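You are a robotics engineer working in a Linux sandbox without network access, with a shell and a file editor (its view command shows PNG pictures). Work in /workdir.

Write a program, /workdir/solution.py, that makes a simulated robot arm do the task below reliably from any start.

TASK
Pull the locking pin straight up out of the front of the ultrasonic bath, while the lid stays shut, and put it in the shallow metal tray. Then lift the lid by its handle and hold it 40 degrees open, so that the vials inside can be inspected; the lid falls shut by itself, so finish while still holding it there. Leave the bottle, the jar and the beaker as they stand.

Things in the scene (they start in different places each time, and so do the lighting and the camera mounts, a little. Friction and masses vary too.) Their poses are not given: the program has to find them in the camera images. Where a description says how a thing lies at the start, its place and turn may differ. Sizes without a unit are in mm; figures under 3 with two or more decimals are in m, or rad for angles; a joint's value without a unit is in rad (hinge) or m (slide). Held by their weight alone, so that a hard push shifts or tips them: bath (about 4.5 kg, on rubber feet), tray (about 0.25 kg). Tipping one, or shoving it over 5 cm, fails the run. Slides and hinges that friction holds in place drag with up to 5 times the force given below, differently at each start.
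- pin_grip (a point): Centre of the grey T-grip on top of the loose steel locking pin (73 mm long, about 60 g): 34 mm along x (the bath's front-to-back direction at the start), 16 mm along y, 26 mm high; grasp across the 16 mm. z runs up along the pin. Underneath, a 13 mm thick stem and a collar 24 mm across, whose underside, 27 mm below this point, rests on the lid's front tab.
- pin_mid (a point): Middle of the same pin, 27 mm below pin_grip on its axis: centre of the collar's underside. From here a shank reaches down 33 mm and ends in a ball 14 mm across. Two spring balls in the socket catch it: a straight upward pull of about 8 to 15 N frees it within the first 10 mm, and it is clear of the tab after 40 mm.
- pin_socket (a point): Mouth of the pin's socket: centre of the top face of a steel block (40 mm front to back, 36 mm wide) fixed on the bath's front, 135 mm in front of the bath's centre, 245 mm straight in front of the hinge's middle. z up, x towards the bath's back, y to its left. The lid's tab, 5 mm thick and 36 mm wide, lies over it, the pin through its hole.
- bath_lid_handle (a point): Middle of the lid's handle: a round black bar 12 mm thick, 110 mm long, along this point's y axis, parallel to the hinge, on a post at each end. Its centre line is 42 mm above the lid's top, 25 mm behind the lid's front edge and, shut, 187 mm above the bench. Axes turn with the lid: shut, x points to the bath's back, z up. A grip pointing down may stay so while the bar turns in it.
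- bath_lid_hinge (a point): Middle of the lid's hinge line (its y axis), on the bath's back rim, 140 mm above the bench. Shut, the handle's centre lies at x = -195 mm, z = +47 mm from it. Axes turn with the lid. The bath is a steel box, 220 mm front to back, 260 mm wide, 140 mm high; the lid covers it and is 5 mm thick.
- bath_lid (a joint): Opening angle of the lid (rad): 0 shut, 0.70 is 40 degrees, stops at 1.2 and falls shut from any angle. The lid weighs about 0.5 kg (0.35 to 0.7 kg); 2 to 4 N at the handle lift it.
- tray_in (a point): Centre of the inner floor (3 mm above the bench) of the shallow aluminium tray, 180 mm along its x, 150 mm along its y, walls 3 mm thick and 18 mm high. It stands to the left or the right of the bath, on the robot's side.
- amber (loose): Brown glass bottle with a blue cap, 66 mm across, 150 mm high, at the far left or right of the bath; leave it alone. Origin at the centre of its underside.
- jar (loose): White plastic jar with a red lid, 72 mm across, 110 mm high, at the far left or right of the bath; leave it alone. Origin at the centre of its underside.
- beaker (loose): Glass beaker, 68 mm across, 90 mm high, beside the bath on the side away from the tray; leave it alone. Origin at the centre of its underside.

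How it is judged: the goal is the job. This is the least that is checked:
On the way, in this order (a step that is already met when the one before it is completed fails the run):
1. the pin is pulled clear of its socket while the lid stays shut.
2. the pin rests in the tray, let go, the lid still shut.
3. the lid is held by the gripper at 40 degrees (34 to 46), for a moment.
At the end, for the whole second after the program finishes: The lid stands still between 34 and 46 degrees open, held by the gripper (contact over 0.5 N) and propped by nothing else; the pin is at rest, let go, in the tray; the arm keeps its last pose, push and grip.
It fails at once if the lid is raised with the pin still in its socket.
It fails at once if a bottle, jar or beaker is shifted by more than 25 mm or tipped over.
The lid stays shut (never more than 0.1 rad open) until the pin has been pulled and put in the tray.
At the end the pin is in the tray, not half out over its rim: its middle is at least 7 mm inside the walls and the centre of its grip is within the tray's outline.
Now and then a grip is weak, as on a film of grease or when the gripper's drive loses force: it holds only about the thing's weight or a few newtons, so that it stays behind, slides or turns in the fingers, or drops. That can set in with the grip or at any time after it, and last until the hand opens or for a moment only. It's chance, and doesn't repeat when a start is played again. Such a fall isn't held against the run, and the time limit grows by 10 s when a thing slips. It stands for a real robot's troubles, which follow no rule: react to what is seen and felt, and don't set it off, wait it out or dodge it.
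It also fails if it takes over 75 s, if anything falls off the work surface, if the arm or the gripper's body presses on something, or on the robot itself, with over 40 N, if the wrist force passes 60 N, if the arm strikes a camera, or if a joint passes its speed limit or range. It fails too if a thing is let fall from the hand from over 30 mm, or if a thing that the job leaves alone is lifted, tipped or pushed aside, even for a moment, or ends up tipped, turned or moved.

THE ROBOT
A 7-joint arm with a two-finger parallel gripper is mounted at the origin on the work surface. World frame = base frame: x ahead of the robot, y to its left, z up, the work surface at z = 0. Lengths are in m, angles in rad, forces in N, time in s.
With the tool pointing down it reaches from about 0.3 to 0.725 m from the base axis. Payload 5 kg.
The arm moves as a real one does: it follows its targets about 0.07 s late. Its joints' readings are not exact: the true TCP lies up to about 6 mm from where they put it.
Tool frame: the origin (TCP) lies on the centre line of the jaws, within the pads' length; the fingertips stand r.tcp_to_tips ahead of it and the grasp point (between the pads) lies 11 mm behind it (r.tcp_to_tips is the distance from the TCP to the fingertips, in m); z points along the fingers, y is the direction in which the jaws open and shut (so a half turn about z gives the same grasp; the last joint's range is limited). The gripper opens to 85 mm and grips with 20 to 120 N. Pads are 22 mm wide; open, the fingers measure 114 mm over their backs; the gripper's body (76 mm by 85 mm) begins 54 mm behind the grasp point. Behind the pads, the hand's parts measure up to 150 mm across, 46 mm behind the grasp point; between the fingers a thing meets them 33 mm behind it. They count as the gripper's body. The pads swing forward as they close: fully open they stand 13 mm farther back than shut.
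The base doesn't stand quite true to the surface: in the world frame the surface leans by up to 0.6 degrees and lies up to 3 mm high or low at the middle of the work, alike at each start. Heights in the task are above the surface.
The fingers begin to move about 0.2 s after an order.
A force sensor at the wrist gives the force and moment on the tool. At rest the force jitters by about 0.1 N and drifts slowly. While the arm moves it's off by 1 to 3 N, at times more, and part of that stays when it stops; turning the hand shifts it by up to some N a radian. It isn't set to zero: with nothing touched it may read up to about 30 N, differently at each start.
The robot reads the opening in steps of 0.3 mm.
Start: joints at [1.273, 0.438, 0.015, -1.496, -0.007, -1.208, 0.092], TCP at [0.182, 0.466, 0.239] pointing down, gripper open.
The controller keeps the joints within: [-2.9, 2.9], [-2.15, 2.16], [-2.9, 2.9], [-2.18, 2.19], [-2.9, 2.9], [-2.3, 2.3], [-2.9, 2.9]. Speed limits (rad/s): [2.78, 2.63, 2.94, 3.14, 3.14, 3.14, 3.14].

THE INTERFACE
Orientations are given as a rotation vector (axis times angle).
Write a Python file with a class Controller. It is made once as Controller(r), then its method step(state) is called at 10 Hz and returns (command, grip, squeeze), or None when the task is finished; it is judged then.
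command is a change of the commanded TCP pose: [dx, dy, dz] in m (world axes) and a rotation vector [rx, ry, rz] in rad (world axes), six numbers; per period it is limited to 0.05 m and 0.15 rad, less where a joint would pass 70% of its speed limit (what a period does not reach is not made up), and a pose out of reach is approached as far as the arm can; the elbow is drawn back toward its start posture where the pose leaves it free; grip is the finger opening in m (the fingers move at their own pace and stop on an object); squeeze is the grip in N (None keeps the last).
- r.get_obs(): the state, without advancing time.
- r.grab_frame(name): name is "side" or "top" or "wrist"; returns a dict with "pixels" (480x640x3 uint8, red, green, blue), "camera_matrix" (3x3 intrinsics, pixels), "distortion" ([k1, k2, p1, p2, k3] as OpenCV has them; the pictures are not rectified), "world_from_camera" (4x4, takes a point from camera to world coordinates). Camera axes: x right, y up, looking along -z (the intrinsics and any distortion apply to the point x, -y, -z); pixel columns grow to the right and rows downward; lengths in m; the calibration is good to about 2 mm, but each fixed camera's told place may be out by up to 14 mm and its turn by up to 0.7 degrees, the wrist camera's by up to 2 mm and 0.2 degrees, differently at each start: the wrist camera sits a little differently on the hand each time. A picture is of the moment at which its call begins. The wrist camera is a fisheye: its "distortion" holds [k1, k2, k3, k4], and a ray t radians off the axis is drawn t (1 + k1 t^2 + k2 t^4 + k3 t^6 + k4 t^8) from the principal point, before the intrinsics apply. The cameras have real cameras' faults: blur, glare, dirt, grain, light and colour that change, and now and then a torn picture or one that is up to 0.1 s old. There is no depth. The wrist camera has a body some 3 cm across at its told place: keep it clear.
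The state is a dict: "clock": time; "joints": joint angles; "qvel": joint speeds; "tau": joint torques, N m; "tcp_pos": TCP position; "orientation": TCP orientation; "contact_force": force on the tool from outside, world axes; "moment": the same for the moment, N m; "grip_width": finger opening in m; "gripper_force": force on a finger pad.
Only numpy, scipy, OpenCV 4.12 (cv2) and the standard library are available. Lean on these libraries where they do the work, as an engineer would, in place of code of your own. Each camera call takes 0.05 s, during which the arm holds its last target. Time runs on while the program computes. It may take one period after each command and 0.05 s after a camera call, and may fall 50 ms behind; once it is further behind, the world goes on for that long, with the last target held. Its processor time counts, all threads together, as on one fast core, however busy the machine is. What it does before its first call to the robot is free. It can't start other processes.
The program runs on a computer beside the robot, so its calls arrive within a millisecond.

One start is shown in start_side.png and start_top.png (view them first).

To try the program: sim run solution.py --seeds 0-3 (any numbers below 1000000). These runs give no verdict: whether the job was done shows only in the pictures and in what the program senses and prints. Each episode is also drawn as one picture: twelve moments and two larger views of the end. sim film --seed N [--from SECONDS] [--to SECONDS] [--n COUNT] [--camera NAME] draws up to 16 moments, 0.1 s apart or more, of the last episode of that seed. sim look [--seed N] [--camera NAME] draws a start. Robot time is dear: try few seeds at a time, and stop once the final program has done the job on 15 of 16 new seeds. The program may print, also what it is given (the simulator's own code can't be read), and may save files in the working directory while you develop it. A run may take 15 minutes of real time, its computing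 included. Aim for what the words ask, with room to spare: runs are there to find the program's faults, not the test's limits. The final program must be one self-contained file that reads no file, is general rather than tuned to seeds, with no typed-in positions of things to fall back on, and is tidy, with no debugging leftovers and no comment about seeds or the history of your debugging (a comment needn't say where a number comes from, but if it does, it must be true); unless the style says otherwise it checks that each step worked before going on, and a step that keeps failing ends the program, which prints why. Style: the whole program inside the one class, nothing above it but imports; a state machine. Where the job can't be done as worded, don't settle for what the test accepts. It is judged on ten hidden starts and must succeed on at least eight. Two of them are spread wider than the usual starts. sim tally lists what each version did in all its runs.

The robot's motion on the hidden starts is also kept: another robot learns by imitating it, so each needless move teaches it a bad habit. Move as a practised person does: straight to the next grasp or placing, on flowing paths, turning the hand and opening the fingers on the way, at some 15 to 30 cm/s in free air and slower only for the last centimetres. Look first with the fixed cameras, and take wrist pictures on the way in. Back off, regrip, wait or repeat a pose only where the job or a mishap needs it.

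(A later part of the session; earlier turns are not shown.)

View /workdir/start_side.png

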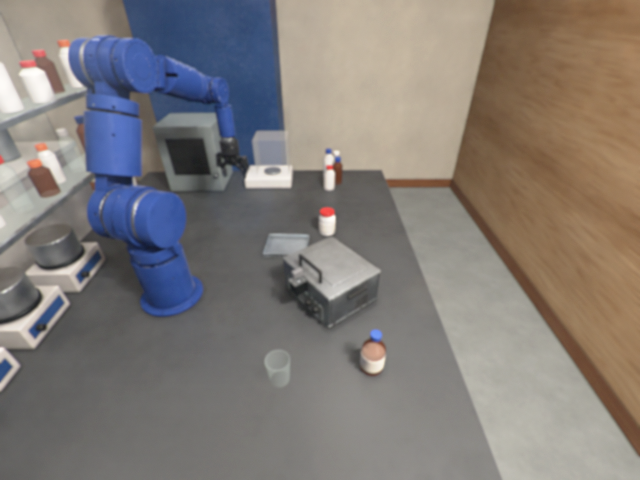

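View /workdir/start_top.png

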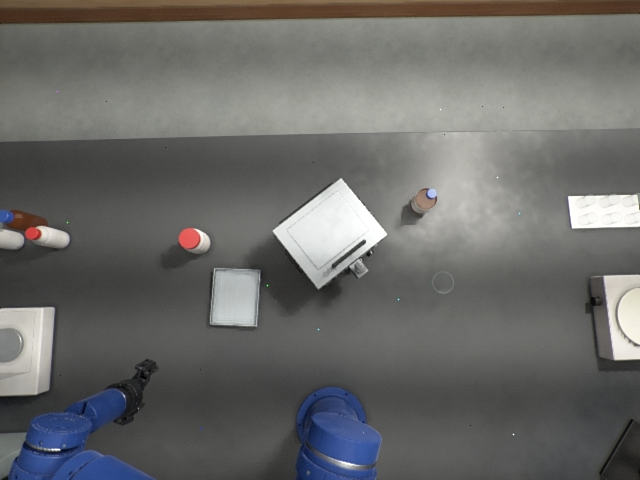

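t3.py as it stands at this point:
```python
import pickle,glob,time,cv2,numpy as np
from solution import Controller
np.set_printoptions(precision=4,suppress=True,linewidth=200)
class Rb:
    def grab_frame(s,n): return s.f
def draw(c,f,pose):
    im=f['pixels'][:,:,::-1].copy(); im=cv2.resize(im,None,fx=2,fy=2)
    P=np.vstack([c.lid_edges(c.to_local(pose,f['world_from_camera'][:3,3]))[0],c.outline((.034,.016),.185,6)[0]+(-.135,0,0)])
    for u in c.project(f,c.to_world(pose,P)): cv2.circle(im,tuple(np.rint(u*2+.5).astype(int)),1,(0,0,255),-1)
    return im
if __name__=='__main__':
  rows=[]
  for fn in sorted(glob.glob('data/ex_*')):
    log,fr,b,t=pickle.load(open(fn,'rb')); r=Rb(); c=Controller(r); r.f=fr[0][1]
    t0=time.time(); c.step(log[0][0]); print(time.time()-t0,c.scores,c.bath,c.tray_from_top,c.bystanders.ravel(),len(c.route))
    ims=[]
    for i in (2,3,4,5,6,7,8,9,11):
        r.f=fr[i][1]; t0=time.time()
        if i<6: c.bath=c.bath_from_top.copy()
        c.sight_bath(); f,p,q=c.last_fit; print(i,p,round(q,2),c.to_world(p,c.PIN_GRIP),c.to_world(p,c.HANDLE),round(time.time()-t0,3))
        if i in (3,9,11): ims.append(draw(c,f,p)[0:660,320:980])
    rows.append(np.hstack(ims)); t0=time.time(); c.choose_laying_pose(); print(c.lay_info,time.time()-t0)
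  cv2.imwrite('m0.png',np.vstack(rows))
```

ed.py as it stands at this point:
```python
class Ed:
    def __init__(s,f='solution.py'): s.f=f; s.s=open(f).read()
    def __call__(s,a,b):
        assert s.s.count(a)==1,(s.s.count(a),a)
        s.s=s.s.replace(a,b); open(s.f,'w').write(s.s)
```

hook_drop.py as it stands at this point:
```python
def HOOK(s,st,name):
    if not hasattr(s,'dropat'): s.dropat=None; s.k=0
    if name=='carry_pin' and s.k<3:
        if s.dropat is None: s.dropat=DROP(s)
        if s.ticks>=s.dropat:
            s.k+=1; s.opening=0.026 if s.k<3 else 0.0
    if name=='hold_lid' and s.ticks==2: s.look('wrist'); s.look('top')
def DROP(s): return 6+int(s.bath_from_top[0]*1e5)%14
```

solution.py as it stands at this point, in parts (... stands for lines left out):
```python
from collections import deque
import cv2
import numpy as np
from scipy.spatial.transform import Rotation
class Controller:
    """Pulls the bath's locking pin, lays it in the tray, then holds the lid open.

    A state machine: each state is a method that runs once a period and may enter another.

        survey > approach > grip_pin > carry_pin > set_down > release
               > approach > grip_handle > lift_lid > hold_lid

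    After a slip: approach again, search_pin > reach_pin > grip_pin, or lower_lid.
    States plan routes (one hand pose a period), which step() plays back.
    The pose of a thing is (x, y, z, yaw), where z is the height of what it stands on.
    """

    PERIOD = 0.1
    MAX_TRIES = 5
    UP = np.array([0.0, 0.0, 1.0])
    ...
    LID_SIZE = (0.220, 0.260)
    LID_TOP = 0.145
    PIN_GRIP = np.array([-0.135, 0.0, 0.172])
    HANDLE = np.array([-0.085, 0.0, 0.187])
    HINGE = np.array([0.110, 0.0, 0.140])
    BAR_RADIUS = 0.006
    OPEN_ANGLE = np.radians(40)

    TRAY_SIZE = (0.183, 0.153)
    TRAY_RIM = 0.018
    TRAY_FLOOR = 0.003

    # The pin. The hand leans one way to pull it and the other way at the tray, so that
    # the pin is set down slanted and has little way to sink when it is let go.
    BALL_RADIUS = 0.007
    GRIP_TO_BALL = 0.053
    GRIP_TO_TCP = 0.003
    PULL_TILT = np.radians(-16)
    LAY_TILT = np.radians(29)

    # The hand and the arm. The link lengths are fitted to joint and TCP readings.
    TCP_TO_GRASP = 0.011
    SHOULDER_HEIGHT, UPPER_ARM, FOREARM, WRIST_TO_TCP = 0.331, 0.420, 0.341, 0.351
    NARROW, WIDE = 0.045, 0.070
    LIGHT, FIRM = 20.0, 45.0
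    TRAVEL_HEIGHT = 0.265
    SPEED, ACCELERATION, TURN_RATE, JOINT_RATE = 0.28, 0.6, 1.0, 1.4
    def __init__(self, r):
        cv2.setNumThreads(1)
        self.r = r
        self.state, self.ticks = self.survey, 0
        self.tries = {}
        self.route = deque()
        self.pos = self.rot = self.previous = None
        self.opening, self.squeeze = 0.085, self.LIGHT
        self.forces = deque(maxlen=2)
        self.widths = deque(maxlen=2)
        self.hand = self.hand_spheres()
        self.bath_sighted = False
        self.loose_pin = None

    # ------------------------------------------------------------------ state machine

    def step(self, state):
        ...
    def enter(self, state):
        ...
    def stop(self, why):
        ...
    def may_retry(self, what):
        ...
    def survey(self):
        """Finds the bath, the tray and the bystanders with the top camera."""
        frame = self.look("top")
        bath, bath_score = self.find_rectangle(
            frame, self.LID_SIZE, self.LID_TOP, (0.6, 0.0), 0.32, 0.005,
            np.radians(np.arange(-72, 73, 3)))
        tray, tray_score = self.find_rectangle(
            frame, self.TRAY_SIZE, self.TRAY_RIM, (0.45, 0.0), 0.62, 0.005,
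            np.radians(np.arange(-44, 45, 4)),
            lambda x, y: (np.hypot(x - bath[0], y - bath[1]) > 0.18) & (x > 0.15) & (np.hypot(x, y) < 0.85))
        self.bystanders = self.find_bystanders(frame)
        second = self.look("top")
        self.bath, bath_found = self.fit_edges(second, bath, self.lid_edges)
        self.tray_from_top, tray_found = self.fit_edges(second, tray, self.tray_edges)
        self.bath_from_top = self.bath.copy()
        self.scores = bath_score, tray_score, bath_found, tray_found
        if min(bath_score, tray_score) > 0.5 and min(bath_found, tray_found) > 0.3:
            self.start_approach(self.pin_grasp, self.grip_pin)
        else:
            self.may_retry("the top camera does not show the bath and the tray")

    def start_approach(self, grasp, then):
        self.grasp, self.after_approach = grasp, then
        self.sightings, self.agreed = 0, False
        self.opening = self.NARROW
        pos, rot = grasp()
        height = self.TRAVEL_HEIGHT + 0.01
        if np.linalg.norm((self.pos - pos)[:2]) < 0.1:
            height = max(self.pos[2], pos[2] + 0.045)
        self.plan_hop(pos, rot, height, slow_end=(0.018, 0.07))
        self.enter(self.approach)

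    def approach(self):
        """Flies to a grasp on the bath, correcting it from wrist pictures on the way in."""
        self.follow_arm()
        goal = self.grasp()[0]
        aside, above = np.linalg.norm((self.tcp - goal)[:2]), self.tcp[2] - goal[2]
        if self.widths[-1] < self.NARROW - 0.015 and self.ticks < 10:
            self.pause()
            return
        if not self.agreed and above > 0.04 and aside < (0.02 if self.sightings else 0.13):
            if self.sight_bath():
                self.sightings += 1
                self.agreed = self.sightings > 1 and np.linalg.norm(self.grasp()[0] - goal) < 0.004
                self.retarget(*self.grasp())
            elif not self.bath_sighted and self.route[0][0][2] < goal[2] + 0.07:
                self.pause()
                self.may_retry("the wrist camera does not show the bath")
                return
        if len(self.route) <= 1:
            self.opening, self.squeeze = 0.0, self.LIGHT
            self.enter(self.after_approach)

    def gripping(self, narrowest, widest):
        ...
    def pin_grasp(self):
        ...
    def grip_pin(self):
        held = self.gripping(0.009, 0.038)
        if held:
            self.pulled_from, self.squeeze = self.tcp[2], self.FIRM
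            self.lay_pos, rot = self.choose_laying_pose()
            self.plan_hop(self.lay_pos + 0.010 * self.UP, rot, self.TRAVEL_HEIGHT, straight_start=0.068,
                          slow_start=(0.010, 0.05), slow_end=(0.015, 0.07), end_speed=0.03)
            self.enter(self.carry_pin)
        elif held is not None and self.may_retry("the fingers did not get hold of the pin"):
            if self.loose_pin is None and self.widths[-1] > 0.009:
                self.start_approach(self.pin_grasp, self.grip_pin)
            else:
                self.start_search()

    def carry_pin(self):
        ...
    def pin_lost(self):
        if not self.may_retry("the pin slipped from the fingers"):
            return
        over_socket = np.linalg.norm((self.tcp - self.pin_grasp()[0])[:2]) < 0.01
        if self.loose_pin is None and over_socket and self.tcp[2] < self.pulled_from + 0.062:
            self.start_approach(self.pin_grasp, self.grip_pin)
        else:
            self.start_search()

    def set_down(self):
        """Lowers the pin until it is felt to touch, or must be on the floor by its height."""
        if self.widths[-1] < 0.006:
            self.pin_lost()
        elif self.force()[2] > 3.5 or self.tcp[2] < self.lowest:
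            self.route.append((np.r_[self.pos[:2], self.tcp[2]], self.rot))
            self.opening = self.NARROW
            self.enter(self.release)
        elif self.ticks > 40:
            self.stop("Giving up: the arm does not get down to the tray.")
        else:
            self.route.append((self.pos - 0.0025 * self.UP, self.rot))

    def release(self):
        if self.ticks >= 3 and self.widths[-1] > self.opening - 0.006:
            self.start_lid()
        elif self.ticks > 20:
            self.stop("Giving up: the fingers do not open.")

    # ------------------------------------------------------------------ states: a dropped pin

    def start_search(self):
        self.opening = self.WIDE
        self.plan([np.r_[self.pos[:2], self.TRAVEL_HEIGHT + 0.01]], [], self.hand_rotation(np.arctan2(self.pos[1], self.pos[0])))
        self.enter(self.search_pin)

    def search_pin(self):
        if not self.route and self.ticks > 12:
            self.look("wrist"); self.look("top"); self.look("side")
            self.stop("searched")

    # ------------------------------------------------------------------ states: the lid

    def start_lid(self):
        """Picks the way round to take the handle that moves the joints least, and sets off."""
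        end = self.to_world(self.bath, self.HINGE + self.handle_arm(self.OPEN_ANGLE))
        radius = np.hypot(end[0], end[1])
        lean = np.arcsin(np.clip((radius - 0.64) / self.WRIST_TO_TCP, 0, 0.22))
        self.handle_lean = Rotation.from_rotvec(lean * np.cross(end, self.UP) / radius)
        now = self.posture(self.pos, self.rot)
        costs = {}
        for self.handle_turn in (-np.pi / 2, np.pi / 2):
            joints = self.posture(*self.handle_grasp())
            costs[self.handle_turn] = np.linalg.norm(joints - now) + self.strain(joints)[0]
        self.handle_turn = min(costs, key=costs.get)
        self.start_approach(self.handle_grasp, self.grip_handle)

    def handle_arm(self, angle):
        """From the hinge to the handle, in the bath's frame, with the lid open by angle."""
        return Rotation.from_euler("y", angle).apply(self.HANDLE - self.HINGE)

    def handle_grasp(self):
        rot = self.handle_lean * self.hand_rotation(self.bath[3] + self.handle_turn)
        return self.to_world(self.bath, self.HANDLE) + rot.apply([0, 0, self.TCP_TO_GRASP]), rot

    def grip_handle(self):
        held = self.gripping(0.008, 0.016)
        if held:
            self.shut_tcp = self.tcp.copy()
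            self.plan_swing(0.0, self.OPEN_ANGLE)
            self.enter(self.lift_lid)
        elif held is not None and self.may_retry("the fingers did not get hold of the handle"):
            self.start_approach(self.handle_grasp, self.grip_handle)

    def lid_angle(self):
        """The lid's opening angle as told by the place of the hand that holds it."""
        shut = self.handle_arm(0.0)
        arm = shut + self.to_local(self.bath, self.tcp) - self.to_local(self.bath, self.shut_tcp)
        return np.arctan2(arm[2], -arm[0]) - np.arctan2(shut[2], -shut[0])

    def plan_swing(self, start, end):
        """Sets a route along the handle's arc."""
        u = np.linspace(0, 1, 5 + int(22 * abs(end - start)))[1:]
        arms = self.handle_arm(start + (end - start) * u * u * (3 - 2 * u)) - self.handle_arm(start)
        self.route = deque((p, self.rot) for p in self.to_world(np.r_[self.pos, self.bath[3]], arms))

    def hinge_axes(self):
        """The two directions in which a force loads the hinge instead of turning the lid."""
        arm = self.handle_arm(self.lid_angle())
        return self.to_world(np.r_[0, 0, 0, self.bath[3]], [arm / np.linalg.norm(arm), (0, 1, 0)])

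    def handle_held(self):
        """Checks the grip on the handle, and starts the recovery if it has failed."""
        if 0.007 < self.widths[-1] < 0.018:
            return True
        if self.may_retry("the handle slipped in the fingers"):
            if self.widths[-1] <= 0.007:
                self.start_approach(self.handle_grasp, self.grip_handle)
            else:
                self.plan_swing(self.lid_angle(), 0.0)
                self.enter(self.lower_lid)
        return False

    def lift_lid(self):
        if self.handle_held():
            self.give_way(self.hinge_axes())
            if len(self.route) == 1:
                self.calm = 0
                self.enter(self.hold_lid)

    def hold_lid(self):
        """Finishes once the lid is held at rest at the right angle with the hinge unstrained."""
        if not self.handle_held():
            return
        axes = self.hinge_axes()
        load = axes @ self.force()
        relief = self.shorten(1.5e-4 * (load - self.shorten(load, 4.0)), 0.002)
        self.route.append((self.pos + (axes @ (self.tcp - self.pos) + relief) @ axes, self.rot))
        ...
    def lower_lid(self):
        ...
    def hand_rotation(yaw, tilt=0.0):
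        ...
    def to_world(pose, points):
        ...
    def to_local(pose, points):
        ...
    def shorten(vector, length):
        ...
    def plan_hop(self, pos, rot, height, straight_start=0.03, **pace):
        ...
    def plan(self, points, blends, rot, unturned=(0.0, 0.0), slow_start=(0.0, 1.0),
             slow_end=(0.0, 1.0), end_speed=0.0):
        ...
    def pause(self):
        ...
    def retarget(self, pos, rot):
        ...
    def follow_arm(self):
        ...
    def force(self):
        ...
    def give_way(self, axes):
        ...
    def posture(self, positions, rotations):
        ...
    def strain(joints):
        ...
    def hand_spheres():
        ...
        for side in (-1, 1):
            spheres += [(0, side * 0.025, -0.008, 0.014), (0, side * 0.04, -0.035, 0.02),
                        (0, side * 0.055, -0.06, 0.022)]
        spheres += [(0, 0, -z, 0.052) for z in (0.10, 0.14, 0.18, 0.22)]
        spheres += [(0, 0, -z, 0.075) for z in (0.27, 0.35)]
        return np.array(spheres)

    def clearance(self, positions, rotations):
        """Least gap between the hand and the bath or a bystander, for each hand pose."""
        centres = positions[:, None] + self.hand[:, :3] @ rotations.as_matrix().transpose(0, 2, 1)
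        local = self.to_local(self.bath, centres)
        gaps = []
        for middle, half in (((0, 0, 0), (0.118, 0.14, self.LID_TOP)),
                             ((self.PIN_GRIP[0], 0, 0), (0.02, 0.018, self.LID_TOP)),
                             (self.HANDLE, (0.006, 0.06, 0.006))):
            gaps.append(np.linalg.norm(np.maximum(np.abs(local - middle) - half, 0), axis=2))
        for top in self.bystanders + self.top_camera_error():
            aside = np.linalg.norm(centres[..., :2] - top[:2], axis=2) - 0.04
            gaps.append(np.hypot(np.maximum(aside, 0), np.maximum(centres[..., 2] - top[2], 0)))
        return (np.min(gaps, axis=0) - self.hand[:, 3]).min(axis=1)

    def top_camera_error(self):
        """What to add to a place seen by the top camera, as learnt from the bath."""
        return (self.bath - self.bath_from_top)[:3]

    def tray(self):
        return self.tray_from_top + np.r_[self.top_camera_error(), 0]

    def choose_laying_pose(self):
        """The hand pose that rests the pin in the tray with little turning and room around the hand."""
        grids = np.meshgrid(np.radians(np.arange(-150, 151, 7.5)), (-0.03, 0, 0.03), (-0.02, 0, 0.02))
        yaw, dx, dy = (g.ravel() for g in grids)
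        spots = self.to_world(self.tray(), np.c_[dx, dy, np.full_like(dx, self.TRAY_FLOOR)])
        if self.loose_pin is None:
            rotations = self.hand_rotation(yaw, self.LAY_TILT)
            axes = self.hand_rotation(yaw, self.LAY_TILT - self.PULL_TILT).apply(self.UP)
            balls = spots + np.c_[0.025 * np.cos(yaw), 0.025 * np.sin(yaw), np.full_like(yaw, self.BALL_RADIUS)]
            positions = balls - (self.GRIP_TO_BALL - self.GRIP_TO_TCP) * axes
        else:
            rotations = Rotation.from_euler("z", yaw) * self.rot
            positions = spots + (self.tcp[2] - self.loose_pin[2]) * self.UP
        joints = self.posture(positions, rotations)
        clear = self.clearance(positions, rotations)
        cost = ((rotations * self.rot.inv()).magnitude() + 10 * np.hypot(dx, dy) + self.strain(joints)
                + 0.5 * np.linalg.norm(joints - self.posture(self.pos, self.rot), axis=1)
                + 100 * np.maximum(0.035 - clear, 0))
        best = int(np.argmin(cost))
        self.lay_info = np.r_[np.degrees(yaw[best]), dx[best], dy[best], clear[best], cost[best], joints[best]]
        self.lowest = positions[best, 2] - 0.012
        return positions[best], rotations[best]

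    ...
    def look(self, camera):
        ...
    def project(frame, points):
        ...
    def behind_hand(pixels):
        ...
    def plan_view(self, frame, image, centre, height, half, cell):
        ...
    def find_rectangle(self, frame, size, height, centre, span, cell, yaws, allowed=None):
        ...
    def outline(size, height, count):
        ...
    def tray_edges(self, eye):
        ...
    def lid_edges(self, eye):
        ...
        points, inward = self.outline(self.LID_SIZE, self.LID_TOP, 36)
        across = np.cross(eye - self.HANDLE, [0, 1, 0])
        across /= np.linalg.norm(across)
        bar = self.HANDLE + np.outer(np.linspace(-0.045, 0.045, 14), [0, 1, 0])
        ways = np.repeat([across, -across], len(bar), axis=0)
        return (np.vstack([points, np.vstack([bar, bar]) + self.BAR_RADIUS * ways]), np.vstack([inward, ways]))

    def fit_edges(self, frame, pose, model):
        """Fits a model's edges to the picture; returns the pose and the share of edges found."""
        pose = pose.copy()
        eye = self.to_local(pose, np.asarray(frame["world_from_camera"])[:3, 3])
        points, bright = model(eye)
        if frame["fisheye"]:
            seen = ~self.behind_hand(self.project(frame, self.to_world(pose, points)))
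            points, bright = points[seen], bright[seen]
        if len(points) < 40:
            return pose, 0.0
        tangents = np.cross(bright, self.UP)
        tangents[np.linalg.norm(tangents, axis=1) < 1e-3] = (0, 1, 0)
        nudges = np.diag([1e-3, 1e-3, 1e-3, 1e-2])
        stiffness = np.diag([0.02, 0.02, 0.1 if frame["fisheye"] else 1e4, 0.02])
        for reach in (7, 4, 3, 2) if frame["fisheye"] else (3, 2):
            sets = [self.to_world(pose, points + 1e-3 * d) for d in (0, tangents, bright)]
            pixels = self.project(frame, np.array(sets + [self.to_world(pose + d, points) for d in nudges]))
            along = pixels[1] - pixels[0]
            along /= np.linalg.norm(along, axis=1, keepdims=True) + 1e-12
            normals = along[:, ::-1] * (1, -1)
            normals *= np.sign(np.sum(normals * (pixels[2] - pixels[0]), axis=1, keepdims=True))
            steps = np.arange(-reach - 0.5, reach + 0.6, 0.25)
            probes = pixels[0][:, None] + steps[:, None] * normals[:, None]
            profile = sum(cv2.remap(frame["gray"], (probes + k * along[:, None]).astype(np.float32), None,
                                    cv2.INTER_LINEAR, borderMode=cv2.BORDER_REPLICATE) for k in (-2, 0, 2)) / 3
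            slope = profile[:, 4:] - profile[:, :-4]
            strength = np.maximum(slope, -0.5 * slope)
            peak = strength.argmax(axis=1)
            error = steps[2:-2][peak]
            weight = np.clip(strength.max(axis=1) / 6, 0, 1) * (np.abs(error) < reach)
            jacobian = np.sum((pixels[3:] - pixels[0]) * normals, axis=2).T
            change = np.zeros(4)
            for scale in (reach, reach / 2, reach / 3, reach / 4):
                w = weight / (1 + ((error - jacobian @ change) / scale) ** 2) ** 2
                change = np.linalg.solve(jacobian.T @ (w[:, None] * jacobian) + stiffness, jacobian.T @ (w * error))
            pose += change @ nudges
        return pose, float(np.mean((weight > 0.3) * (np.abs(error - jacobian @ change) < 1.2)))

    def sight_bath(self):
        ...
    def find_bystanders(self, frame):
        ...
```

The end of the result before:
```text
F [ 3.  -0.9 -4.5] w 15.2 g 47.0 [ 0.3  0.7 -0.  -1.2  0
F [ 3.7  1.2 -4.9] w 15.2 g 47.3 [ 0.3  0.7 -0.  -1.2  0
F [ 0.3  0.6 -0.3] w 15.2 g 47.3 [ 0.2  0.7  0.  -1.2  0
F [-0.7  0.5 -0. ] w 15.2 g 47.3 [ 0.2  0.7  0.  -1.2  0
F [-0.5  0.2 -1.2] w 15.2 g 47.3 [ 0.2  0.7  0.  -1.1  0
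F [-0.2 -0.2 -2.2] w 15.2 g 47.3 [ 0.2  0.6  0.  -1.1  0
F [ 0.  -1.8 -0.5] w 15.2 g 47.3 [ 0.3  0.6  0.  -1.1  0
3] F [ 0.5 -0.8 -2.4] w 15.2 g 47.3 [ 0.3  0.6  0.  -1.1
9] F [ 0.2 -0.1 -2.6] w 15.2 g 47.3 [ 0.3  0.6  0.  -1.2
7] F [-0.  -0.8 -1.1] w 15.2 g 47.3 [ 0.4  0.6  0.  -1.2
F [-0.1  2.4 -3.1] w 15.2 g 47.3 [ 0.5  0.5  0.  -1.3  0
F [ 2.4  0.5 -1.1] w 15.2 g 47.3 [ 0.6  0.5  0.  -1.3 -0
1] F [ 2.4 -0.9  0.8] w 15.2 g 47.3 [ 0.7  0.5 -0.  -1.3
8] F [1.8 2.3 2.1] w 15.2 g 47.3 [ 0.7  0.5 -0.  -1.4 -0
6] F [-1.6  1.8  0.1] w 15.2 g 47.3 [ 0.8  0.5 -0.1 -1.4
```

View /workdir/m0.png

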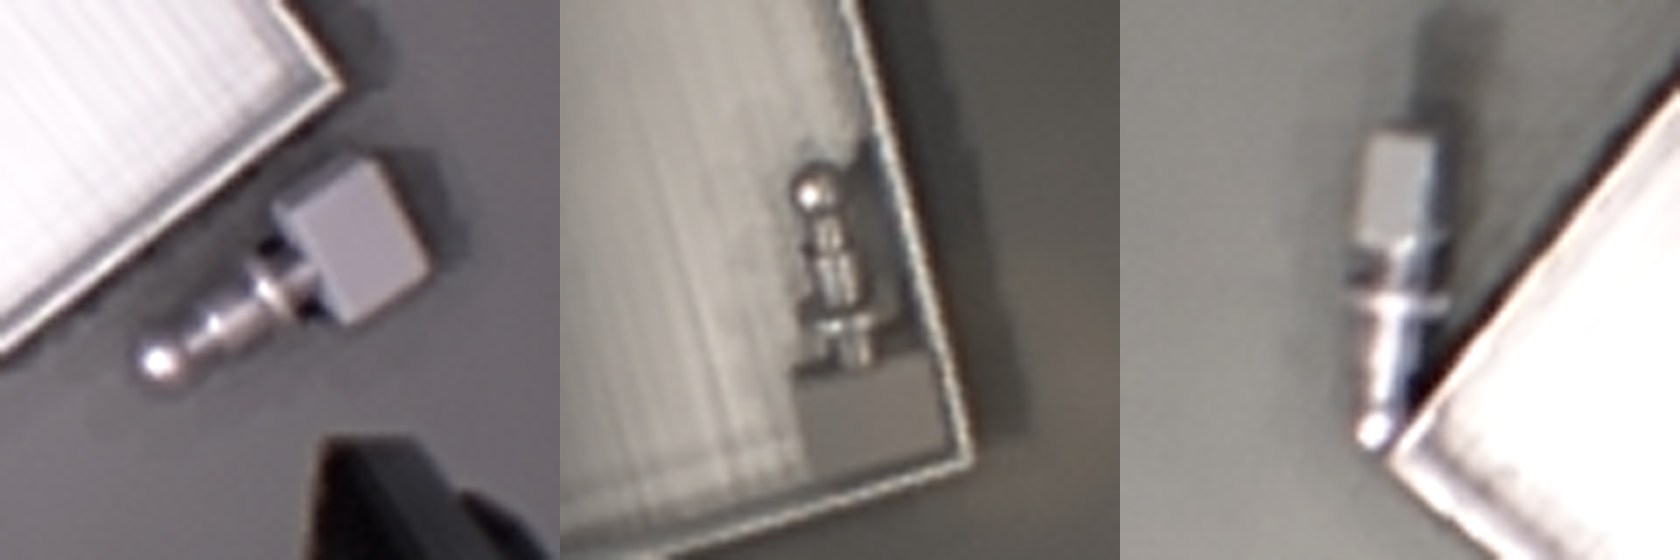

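```bash
cd /workdir; cat >> solution.py <<'E'

    def in_sight(self, frame, points):
        """Whether the wrist camera sees each point past the hand, the bath and the bystanders."""
        eye = np.asarray(frame["world_from_camera"])[:3, 3]
        seen = ~self.behind_hand(self.project(frame, points))
        for height in np.linspace(0.0, self.LID_TOP - 0.003, 8) + self.bath[2]:
            share = (height - points[:, 2:]) / (eye[2] - points[:, 2:])
            ray = points + np.maximum(share, 0) * (eye - points)
            x, y, z = self.to_local(self.bath, ray).T
            hidden = (np.abs(x) < 0.118) & (np.abs(y) < 0.135) & (z < self.LID_TOP)
            if height - self.bath[2] > 0.1:
                hidden |= (np.abs(x - self.PIN_GRIP[0]) < 0.025) & (np.abs(y) < 0.022) & (z < self.LID_TOP)
            for top in self.bystanders + self.top_camera_error():
                hidden |= (np.linalg.norm(ray[:, :2] - top[:2], axis=1) < 0.04) & (z < top[2])
            seen &= ~hidden
        return seen

    def pin_scores(self, frame, centre, span, floor, cell=0.002):
        """Yields (yaw, grip width, score map): how well a lying pin fits with its grip at each cell.

        The maps are turned by yaw about centre, so that the pin's ball lies along the columns.
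        """
        gray = np.log(frame["gray"] + 12)
        views = [self.plan_view(frame, gray, centre, floor + z, span + 0.08, cell)[0] for z in (0.011, 0.019, 0.033)]
        n, m = len(views[0]), 2 * int(span / cell) + 1
        mid = (n - 1) / 2

        def mean(image, x, y, length, width):
            size = [2 * int(side / cell / 2) + 1 for side in (length, width)]
            return cv2.getRectSubPix(cv2.blur(image, size), (m, m), (mid + x / cell, mid + y / cell))

        for yaw in np.radians(np.arange(0, 180, 7.5)):
            turn = cv2.getRotationMatrix2D((mid, mid), np.degrees(yaw), 1)
            edges = []
            for view in views:
                turned = cv2.warpAffine(view, turn, (n, n), borderMode=cv2.BORDER_REPLICATE)
                gx, gy = cv2.Sobel(turned, -1, 1, 0) ** 2, cv2.Sobel(turned, -1, 0, 1) ** 2
                norm = gx + gy + 0.04
                edges.append(((gy - gx) / norm, (gx + gy) / norm))
            lengthwise, busy = edges[0]
            for way in (1, -1):
                shaft = [mean(lengthwise, way * 0.039, 0, 0.016, 0.014) + 0.2,
                         mean(np.maximum(-lengthwise, 0), way * 0.025, 0, 0.007, 0.02) + 0.2,
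                         mean(np.maximum(-lengthwise, 0), way * 0.057, 0, 0.007, 0.007) + 0.2,
                         mean(busy, way * 0.052, 0, 0.012, 0.012),
                         1 - np.minimum(*(mean(busy, way * 0.048, y, 0.024, 0.007) for y in (-0.018, 0.018))),
                         1.3 - mean(np.maximum(lengthwise, 0), way * 0.074, 0, 0.016, 0.014)]
                for width, (along, any_edge) in zip((0.034, 0.016), edges[1:]):
                    grip = [mean(along, 0, y * width, 0.02, 0) for y in (-0.5, 0.5)]
                    grip += [-mean(along, -way * 0.013, 0, 0, width - 0.006),
                             0.3 - mean(along, way * 0.013, 0, 0, width - 0.004),
                             1 - mean(any_edge, 0, 0, 0.015, width - 0.011)]
                    score = np.exp(np.mean(np.log(np.clip(shaft + grip, 0.1, 1)), axis=0))
                    yield yaw + (way < 0) * np.pi, width, score[::way, ::way]

    def find_pin(self, frame, centre, span, floors):
        """The best (score, pose of the grip, its width) for a pin lying on one of floors."""
        best = 0.0, None, None
        for floor in floors:
            for yaw, width, score in self.pin_scores(frame, centre, span, floor):
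                rows, cols = np.nonzero(score > max(best[0], 0.45))
                if not len(rows):
                    continue
                offsets = (np.c_[cols, rows] - (len(score) - 1) / 2) * 0.002
                places = self.to_world(np.r_[centre[:2], floor, yaw], np.c_[offsets, np.zeros(len(rows))])
                valid = self.in_sight(frame, places + 0.015 * self.UP) & (np.hypot(*offsets.T) < span)
                valid &= np.hypot(places[:, 0], places[:, 1]) > 0.16
                if floor > 0.1:
                    valid &= np.all(np.abs(self.to_local(self.bath, places)[:, :2]) < np.divide(self.LID_SIZE, 2), axis=1)
                if valid.any():
                    i = np.argmax(score[rows, cols] * valid)
                    best = score[rows[i], cols[i]], np.r_[places[i], yaw], width
        return best
E
cat > t7.py <<'E'
import pickle,glob,cv2,numpy as np,sys
from t3 import *
ims=[]
for fn in sorted(glob.glob(sys.argv[1])):
    d=pickle.load(open(fn,'rb')); r=Rb(); c=Controller(r)
    c.bath=d['bath'];c.bath_from_top=d['top'];c.bystanders=d['by']
    for t,n,cam,f,b in d['F']:
        if cam=='wrist' and n in ('search_pin','reach_pin','check_pin'):
            r.f=f; f=c.look('wrist'); t0=time.time(); eye=f['world_from_camera'][:3,3]
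            sc,p,w=c.find_pin(f,eye[:2],.3,[c.bath[2],c.bath[2]+.145]); print(fn,round(t,1),round(sc,2),p,w,round(time.time()-t0,2))
            im=f['pixels'][:,:,::-1].copy()
            if p is not None:
                for u in c.project(f,c.to_world(p,np.vstack([c.outline((.026,w),.019 if w>.02 else .033,5)[0],[[.053,0,.008]]]))): cv2.circle(im,tuple(np.rint(u).astype(int)),1,(0,0,255),-1)
            cv2.putText(im,'%s %.1f %.2f'%(fn[-12:],t,sc),(5,20),0,.7,(0,255,0),2)
            ims.append(im[:370])
while len(ims)%3: ims.append(0*ims[0])
cv2.imwrite('m0.png',np.vstack([np.hstack(ims[i:i+3]) for i in range(0,len(ims),3)]))
E
python3 t7.py 'drops/*'
```

View /workdir/m0.png

```text
drops/run_555_-42.pk 9.7 0.77 [ 0.3616 -0.4532 -0.0044  1.4399] 0.034 2.02
drops/run_609_26.pk 6.5 0.63 [ 0.501  -0.0244 -0.0033  1.7017] 0.016 1.97
drops/run_613_31.pk 7.0 0.71 [ 0.4753 -0.2885 -0.0007  6.1523] 0.034 2.04
drops/run_618_105.pk 7.0 0.74 [ 0.4241  0.5028 -0.0061  3.6652] 0.016 2.06
drops/run_622_57.pk 7.0 0.52 [0.6465 0.1867 0.142  3.2725] 0.034 2.17
drops/run_627_-106.pk 6.4 0.53 [ 0.4479 -0.0821 -0.0023  3.2725] 0.016 2.1
```

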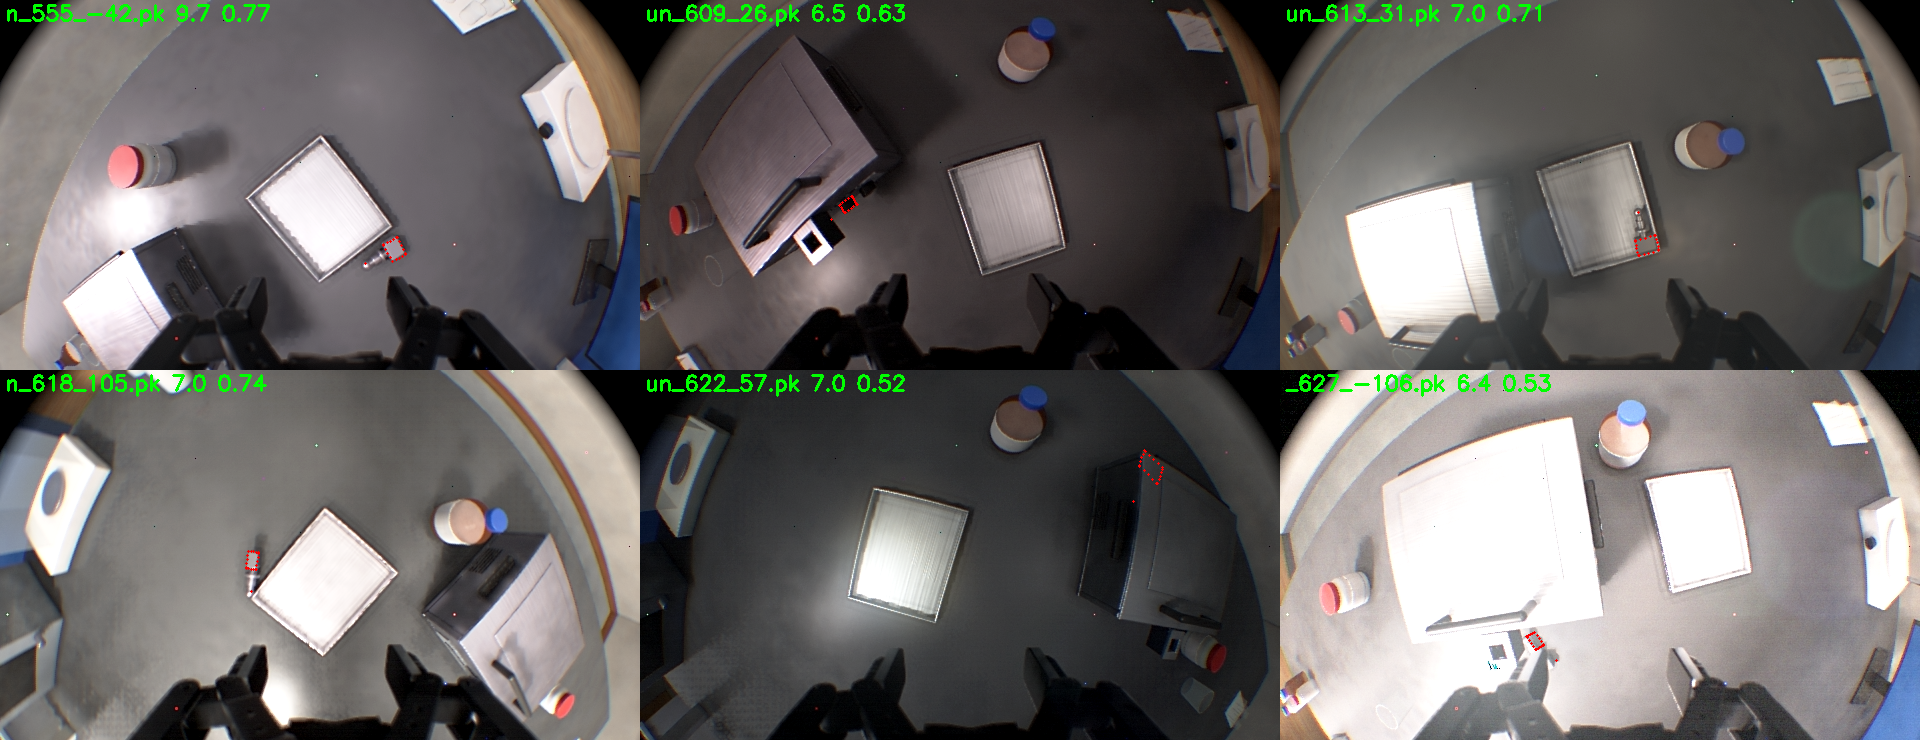

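```bash
cd /workdir; python3 - <<'E'
from ed import Ed
rep=Ed(); s=rep.s
a=s.index('    def start_search(self):'); b=s.index('    # ------------------------------------------------------------------ states: the lid')
rep(s[a:b],'''    def start_search(self):
        """Lists places to look down from: where the pin was lost, then all round the bath."""
        here = self.pos[:2] * (1 - 0.05 / np.linalg.norm(self.pos[:2]))
        around = self.to_world(np.r_[0, 0, 0, np.arctan2(self.bath[1], self.bath[0])], self.LOOKOUTS)[:, :2]
        self.views = deque([here, *sorted(around, key=lambda view: np.linalg.norm(view - here))])
        self.hints = []
        self.next_view()

    def next_view(self):
        view = self.views.popleft()
        view = view * np.clip(np.linalg.norm(view), 0.31, 0.66) / np.linalg.norm(view)
        self.opening = self.WIDE
        self.plan_hop(np.r_[view, self.TRAVEL_HEIGHT], self.hand_rotation(np.arctan2(view[1], view[0])),
                      self.TRAVEL_HEIGHT)
        self.route.extend([self.route[-1]] * 3)
        self.enter(self.search_pin)

    def search_pin(self):
        """Looks for the pin; a faint or distant find is checked from straight above it."""
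        self.follow_arm()
        if self.route or self.ticks < 10:
            return
        frame = self.look("wrist")
        below = np.asarray(frame["world_from_camera"])[:2, 3]
        score, pin, width = max(self.find_pin(frame, below, 0.28, self.bath[2]),
                                self.find_pin(frame, self.bath[:2], 0.15, self.bath[2] + self.LID_TOP),
                                key=lambda find: find[0])
        if score > self.FAINT_PIN:
            seen_before = any(np.linalg.norm(pin[:3] - hint) < 0.02 for hint in self.hints)
            if np.linalg.norm(pin[:2] - below) < 0.15 and (seen_before or score > self.CLEAR_PIN):
                self.fetch_pin(frame, pin, width)
                return
            if not seen_before and len(self.hints) < 4:
                self.hints.append(pin[:3])
                self.views.appendleft(pin[:2] * (1 - 0.03 / np.linalg.norm(pin[:2])))
                self.next_view()
                return
        if self.may_be_in_socket:
            self.may_be_in_socket = False
            self.start_approach(self.pin_grasp, self.grip_pin)
        elif self.views:
            self.next_view()
        elif self.lost_in_tray:
            print("The pin slid out just above the tray's floor and lies nowhere outside it.")
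            self.start_lid()
        else:
            self.stop("Giving up: the dropped pin is nowhere to be seen.")

    def fetch_pin(self, frame, pin, width):
        """Goes on to the lid if the pin lies well inside the tray; else sets off to pick it up."""
        tray, found = self.fit_edges(frame, self.tray(), self.tray_edges, level=True)
        if found > 0.6:
            self.tray_from_top += tray - self.tray()
        grip_mid_ball = self.to_world(pin, np.outer((0, 0.027, self.GRIP_TO_BALL), (1, 0, 0)))
        if pin[2] < 0.1 and np.all(self.inside_tray(grip_mid_ball) > (0.007, 0.011, 0.004)):
            print("The pin has landed in the tray.")
            self.start_lid()
            return
        self.loose_pin = pin
        pos, rot, self.loose_width, cost = self.choose_loose_grasp(pin, width)
        if cost > 15:
            self.stop("Giving up: the pin lies where the hand cannot take it.")
            return
        self.opening = min(0.085, self.loose_width + 0.026)
        self.lowest = pos[2] - 0.010
        self.plan_hop(pos + 0.018 * self.UP, rot, self.pos[2], slow_end=(0.02, 0.06), end_speed=0.025)
        self.enter(self.reach_pin)

    def reach_pin(self):
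        """Comes down round the pin until the fingertips touch, then backs off enough to close."""
        if len(self.route) > 4:
            self.follow_arm()
            self.force_zero = np.mean(self.forces, axis=0)
        elif self.force()[2] > (8 if self.route else 4) or self.tcp[2] < self.lowest or self.ticks > 80:
            swing = self.pad_setback(self.opening) - self.pad_setback(self.loose_width)
            self.route = deque([(np.r_[self.pos[:2], self.tcp[2] + swing + 0.002], self.rot)])
            self.opening, self.squeeze = 0.0, self.LIGHT
            self.enter(self.grip_pin)
        elif not self.route:
            self.route.append((self.pos - 0.002 * self.UP, self.rot))

''')
rep('''    def choose_laying_pose(self):''','''    def inside_tray(self, points):
        """How far each point lies inside the middle of the tray's walls (negative outside)."""
        return np.min(np.divide(self.TRAY_SIZE, 2) - np.abs(self.to_local(self.tray(), points)[..., :2]), axis=-1)

    @staticmethod
    def pad_setback(opening):
        return 0.013 * (opening / 0.085) ** 2

    def choose_loose_grasp(self, pin, grip_width):
        """The best (position, rotation, width, cost) for taking a lying pin by its grip or end to end."""
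        options = []
        for width, along, turn in ((grip_width, 0.0, 0.0), (self.PIN_LENGTH, self.GRIP_TO_CENTRE, np.pi / 2)):
            opening = min(0.085, width + 0.026)
            sweep = np.linspace(width / 2, opening / 2 + 0.012, 6)
            fingers = [(x, side * y, 0) for x in (-0.011, 0, 0.011) for y in sweep for side in (-1, 1)]
            for yaw in pin[3] + turn + np.array([0, np.pi]):
                centre = self.to_world(pin, (along, 0, 0.010))
                on_rim = np.mean(np.abs(self.inside_tray(self.to_world(np.r_[centre, yaw], fingers))) < 0.005)
                tilts = np.radians([0, -20, 20, -40, 40])
                rotations = self.hand_rotation(yaw, tilts)
                positions = centre + rotations.apply([0, 0, self.pad_setback(opening)])
                joints = self.posture(positions, rotations)
                costs = (1.5 * (turn > 0) + 2 * np.abs(tilts) + (2 + 10 * on_rim) * (on_rim > 0)
                         + 0.3 * np.abs(joints[:, 5]) + self.strain(joints)
                         + 400 * np.maximum(0.015 - self.clearance(positions, rotations, pin[2] > 0.1), 0))
                best = int(np.argmin(costs))
                options.append((positions[best], rotations[best], width, costs[best]))
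        return min(options, key=lambda option: option[3])

    def choose_laying_pose(self):''')
rep("def clearance(self, positions, rotations):","def clearance(self, positions, rotations, on_lid=False):")
rep("((0, 0, 0), (0.118, 0.14, self.LID_TOP)),\n                             ((self.PIN_GRIP[0], 0, 0), (0.02, 0.018, self.LID_TOP)),",
    "((0, 0, 0), (0.118, 0.14, self.LID_TOP - 0.03 * on_lid)),\n                             ((self.PIN_GRIP[0], 0, 0), (0.02, 0.018, self.LID_TOP)),")
rep('''            rotations = Rotation.from_euler("z", yaw) * self.rot
            positions = spots + (self.tcp[2] - self.loose_pin[2]) * self.UP
''','''            turns = Rotation.from_euler("z", yaw)
            rotations = turns * self.rot
            positions = spots + turns.apply(self.tcp - self.to_world(self.loose_pin, (self.GRIP_TO_CENTRE, 0, 0)))
''')
rep("    BALL_RADIUS = 0.007\n","    PIN_LENGTH = 0.073\n    BALL_RADIUS = 0.007\n    GRIP_TO_CENTRE = 0.0235\n")
rep('''    # The hand and the arm.''','''    # Searching for a dropped pin: match scores, and the ring of places to look down from
    # (x towards the bath from the robot's base).
    FAINT_PIN, CLEAR_PIN = 0.54, 0.67
    LOOKOUTS = [(0.31, 0, 0), (0.24, 0.28, 0), (0.24, -0.28, 0), (0.52, 0.3, 0), (0.52, -0.3, 0)]

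    # The hand and the arm.''')
rep('''        self.loose_pin = None

''','''        self.loose_pin = None
        self.may_be_in_socket = self.lost_in_tray = False

''')
rep('''        self.opening = self.NARROW
        pos, rot = grasp()''','''        self.opening = max(self.opening, self.NARROW)
        pos, rot = grasp()''')
rep('''        if self.widths[-1] < self.NARROW - 0.015 and''','''        if self.tcp[2] > self.LID_TOP:
            self.opening = self.NARROW
        if self.widths[-1] < self.NARROW - 0.015 and''')
rep('''            self.opening = self.NARROW
            self.enter(self.release)''','''            self.opening = np.clip(self.widths[-1] + 0.012, self.NARROW, 0.085)
            self.enter(self.release)''')
rep('''        held = self.gripping(0.009, 0.038)
''','''        held = self.gripping(0.009, 0.028 if self.loose_pin is None else max(0.04, self.loose_width + 0.005))
''')
rep('''        over_socket = np.linalg.norm((self.tcp - self.pin_grasp()[0])[:2]) < 0.01
        if self.loose_pin is None and over_socket and self.tcp[2] < self.pulled_from + 0.062:
            self.start_approach(self.pin_grasp, self.grip_pin)
        else:
''','''        over_socket = self.loose_pin is None and np.linalg.norm((self.tcp - self.pin_grasp()[0])[:2]) < 0.02
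        if over_socket and self.tcp[2] < self.pulled_from + 0.062:  # the ball never left the tab
            self.start_approach(self.pin_grasp, self.grip_pin)
        else:
            self.may_be_in_socket = over_socket
            self.lost_in_tray = np.linalg.norm(self.tcp - self.lay_pos) < 0.05
''')
rep("def fit_edges(self, frame, pose, model):","def fit_edges(self, frame, pose, model, level=False):")
rep('0.1 if frame["fisheye"] else 1e4','1e4 if level else 0.1')
rep("self.fit_edges(second, bath, self.lid_edges)","self.fit_edges(second, bath, self.lid_edges, level=True)")
rep("self.fit_edges(second, tray, self.tray_edges)","self.fit_edges(second, tray, self.tray_edges, level=True)")
rep("hidden = (np.abs(x) < 0.118) & (np.abs(y) < 0.135) & (z < self.LID_TOP)","hidden = (np.abs(x) < 0.118 + 0.012 * (0.03 < height < 0.11)) & (np.abs(y) < 0.135) & (z < self.LID_TOP)")
s=rep.s
a=s.index('    def pin_scores(')
rep(s[a:],'''    def pin_scores(self, frame, centre, span, floor, cell):
        """Yields (yaw, grip width, score map): how well a lying pin fits with its grip at each cell.

        The maps are turned by yaw about centre, so that the ball lies toward higher columns.
        The pin lies flat or on edge; each of its parts is looked for at its own height.
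        """
        gray = np.log(frame["gray"] + 12)
        views = [self.plan_view(frame, gray, centre, floor + z, span + 0.08, cell)[0] for z in (0.011, 0.019, 0.033)]
        n, m = len(views[0]), 2 * int(span / cell) + 1
        mid = (n - 1) / 2

        def mean(image, length, width):
            return cv2.blur(image, [2 * int(side / cell / 2) + 1 for side in (length, width)])

        def at(image, x, y=0.0):
            return cv2.getRectSubPix(image, (m, m), (mid + x / cell, mid + y / cell))

        for yaw in np.radians(np.arange(0, 180, 7.5)):
            turn = cv2.getRotationMatrix2D((mid, mid), np.degrees(yaw), 1)
            edges = []
            for view in views:
                turned = cv2.warpAffine(view, turn, (n, n), borderMode=cv2.BORDER_REPLICATE)
                gx, gy = cv2.Sobel(turned, -1, 1, 0) ** 2, cv2.Sobel(turned, -1, 0, 1) ** 2
                norm = gx + gy + 0.04
                edges.append(((gy - gx) / norm, (gx + gy) / norm))
            lengthwise, busy = edges[0]
            crosswise = np.maximum(-lengthwise, 0)
            shank, collar = mean(lengthwise, 0.016, 0.014) + 0.2, mean(crosswise, 0.007, 0.02) + 0.2
            ball, tip = mean(busy, 0.012, 0.012), mean(crosswise, 0.007, 0.007) + 0.2
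            clear_beside = 1 - mean(busy, 0.024, 0.007)
            clear_beyond = 1.3 - mean(np.maximum(lengthwise, 0), 0.016, 0.014)
            shafts = {way: np.clip([at(collar, way * 0.025), at(shank, way * 0.039), at(ball, way * 0.052),
                                    at(tip, way * 0.057), at(clear_beyond, way * 0.074),
                                    np.maximum(*(at(clear_beside, way * 0.048, y) for y in (-0.018, 0.018)))],
                                   0.1, 1).prod(axis=0) for way in (1, -1)}
            for width, (lengthwise, busy) in zip((0.034, 0.016), edges[1:]):
                sides, ends = mean(lengthwise, 0.02, 0), -mean(lengthwise, 0, width - 0.005)
                face = np.clip([at(sides, 0, -width / 2), at(sides, 0, width / 2),
                                at(1 - mean(busy, 0.015, width - 0.011), 0)], 0.1, 1).prod(axis=0)
                for way, shaft in shafts.items():
                    grip = face * np.clip([at(ends, -way * 0.013), at(ends, way * 0.013) + 0.3], 0.1, 1).prod(axis=0)
                    yield yaw + (way < 0) * np.pi, width, cv2.pow(shaft * grip, 1 / 11)[::way, ::way]

    def find_pin(self, frame, centre, span, floor, cell=0.002):
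        """The best (score, pose of the grip, its width) for a pin lying at height floor near centre."""
        best = self.FAINT_PIN, None, None
        for yaw, width, score in self.pin_scores(frame, centre, span, floor, cell):
            rows, cols = np.nonzero(score > best[0])
            if not len(rows):
                continue
            offsets = (np.c_[cols, rows] - (len(score) - 1) / 2) * cell
            grips = self.to_world(np.r_[centre, floor, yaw], np.c_[offsets, np.zeros(len(rows))])
            valid = np.hypot(*offsets.T) < span
            for ends in (grips, grips + self.GRIP_TO_BALL * np.array([np.cos(yaw), np.sin(yaw), 0])):
                valid &= self.in_sight(frame, ends + 0.012 * self.UP) & (np.hypot(ends[:, 0], ends[:, 1]) > 0.15)
                if floor > 0.1:
                    valid &= np.all(np.abs(self.to_local(self.bath, ends)[:, :2]) < np.divide(self.LID_SIZE, 2), axis=1)
            if valid.any():
                i = np.argmax(score[rows, cols] * valid)
                best = score[rows[i], cols[i]], np.r_[grips[i], yaw], width
        return best
''')
rep=Ed('t7.py')
rep("c.find_pin(f,eye[:2],.3,[c.bath[2],c.bath[2]+.145])","max(c.find_pin(f,eye[:2],.28,c.bath[2]),c.find_pin(f,c.bath[:2],.15,c.bath[2]+.145),key=lambda x:x[0]); c.tray_from_top=d['tray']-np.r_[c.top_camera_error(),0]; tr=c.fit_edges(f,c.tray(),c.tray_edges,True); print('  tray',tr[0]-c.tray(),tr[1],c.fit_edges(f,c.tray(),c.tray_edges)[0][2], None if p is None else c.choose_loose_grasp(p,w)[2:])")
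rep=Ed('devtail.py'); rep("CUT=24","CUT=50")
rep=Ed('hook_drop.py'); rep("s.opening=0.026 if s.k<3 else 0.0","s.opening=0.024 if s.k<3 else 0.0")
E
python3 t7.py 'drops/*'
```

```text
  tray [-0.0063  0.0039 -0.     -0.0094] 0.547945205479452 -0.012894765568653118 (0.073, np.float64(1.7209493169443133))
drops/run_555_-42.pk 9.7 0.77 [ 0.3616 -0.4532 -0.0044  1.4399] 0.034 0.85
  tray [-0.0045 -0.003  -0.     -0.0056] 0.5555555555555556 -0.01345511607821843 None
drops/run_609_26.pk 6.5 0.54 None None 0.91
  tray [-0.0055  0.0016 -0.      0.0033] 0.5633802816901409 -0.013091211536751834 (0.034, np.float64(3.7910408324457987))
drops/run_613_31.pk 7.0 0.71 [ 0.4753 -0.2885 -0.0007  6.1523] 0.034 0.82
  tray [-0.0005 -0.0024 -0.      0.0141] 1.0 -0.00808729034743756 (0.016, np.float64(3.2150530040685323))
drops/run_618_105.pk 7.0 0.75 [ 0.4241  0.5028 -0.0061  3.6652] 0.016 0.89
  tray [ 0.0089  0.0055 -0.      0.092 ] 0.3 -0.01048279583394913 None
drops/run_622_57.pk 7.0 0.54 None None 0.85
  tray [-0.0019 -0.0017 -0.     -0.0038] 0.525 -0.012169260223574879 None
drops/run_627_-106.pk 6.4 0.54 None None 0.85
```

```bash
cd /workdir; python3 - <<'E'
from ed import Ed
rep=Ed()
rep("TRAY_SIZE = (0.183, 0.153)","TRAY_SIZE = (0.180, 0.150)")
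rep("inside the middle of the tray's walls","inside the tray's outline")
rep("> (0.007, 0.011, 0.004)","> (0.008, 0.013, 0.005)")
rep("fingers))) < 0.005)","fingers)) - 0.0015) < 0.005)")
E
python3 t7.py 'drops/*' | grep tray; rm data/run_*; cat solution.py devtail.py hook_drop.py > dev.py; sim run dev.py --seeds 3-7
```

```text
  tray [-0.0045  0.0022 -0.     -0.0085] 1.0 -0.005855953625050083 (0.073, np.float64(1.7209493169443133))
  tray [-0.003  -0.0051 -0.     -0.0057] 1.0 -0.0062208107275396555 None
  tray [-0.0041 -0.0005 -0.      0.007 ] 0.8904109589041096 -0.005640492143879621 (0.034, np.float64(4.90215194355691))
  tray [ 0.0008 -0.0015  0.      0.0135] 0.8 -0.0009069050006377273 (0.016, np.float64(2.937275226290754))
  tray [ 0.0089  0.0061 -0.      0.1063] 0.3375 -0.006347069108879872 None
  tray [ 0.0003 -0.0005 -0.     -0.0006] 1.0 -0.00517328510589223 None
seed 3: stopped at 12.72 s: the force at the wrist passed 60 N (12.72 s, 0.84 s of it while the program computed)
  peaks (forces smoothed over 0.04 s; joint_speed as a share of its limit): {'wrist_N': 60.41, 'joint_speed': 0.39}
  printed:
    6.0 s: the pin slipped from the fingers.
seed 4: stopped at 16.43 s: the force at the wrist passed 60 N (16.43 s, 1.0 s of it while the program computed)
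  peaks (forces smoothed over 0.04 s; joint_speed as a share of its limit): {'wrist_N': 64.92, 'joint_speed': 0.39}
  printed:
    5.5 s: the pin slipped from the fingers.
seed 5: ran (24.69 s, 0.99 s of it while the program computed)
  peaks (forces smoothed over 0.04 s; joint_speed as a share of its limit): {'wrist_N': 57.97, 'joint_speed': 0.42}
  printed:
    5.2 s: the pin slipped from the fingers.
    Done: the pin is in the tray and the lid is held 40 degrees open.
    tag 609_26 bath [ 0.6107  0.0201 -0.0061  0.2053] tray [ 0.385 -0.251 -0.006 -0.08 ] [0.96 0.99 1.   1.  ] [0.  0.  0.  0.1]
seed 6: ran (34.55 s, 2.75 s of it while the program computed)
  peaks (forces smoothed over 0.04 s; joint_speed as a share of its limit): {'wrist_N': 38.3, 'joint_speed': 0.3}
  printed:
    5.5 s: the pin slipped from the fingers.
    Done: the pin is in the tray and the lid is held 41 degrees open.
    tag 586_-31 bath [ 0.5883 -0.0328 -0.0039  0.1946] tray [ 0.4   -0.42  -0.004  0.1  ] [0.98 0.97 0.97 1.  ] [0.   0.   0.   0.19]
seed 7: stopped at 11.60 s: the force at the wrist passed 60 N (11.6 s, 0.95 s of it while the program computed)
  peaks (forces smoothed over 0.04 s; joint_speed as a share of its limit): {'wrist_N': 61.69, 'joint_speed': 0.45}
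  printed:
    5.0 s: the pin slipped from the fingers.
seed 3 drawn, picture: /workdir/pics/film_27_3.png
seed 4 drawn, picture: /workdir/pics/film_27_4.png
seed 5 drawn, picture: /workdir/pics/film_27_5.png
seed 6 drawn, picture: /workdir/pics/film_27_6.png
seed 7 drawn, picture: /workdir/pics/film_27_7.png
5 run
```

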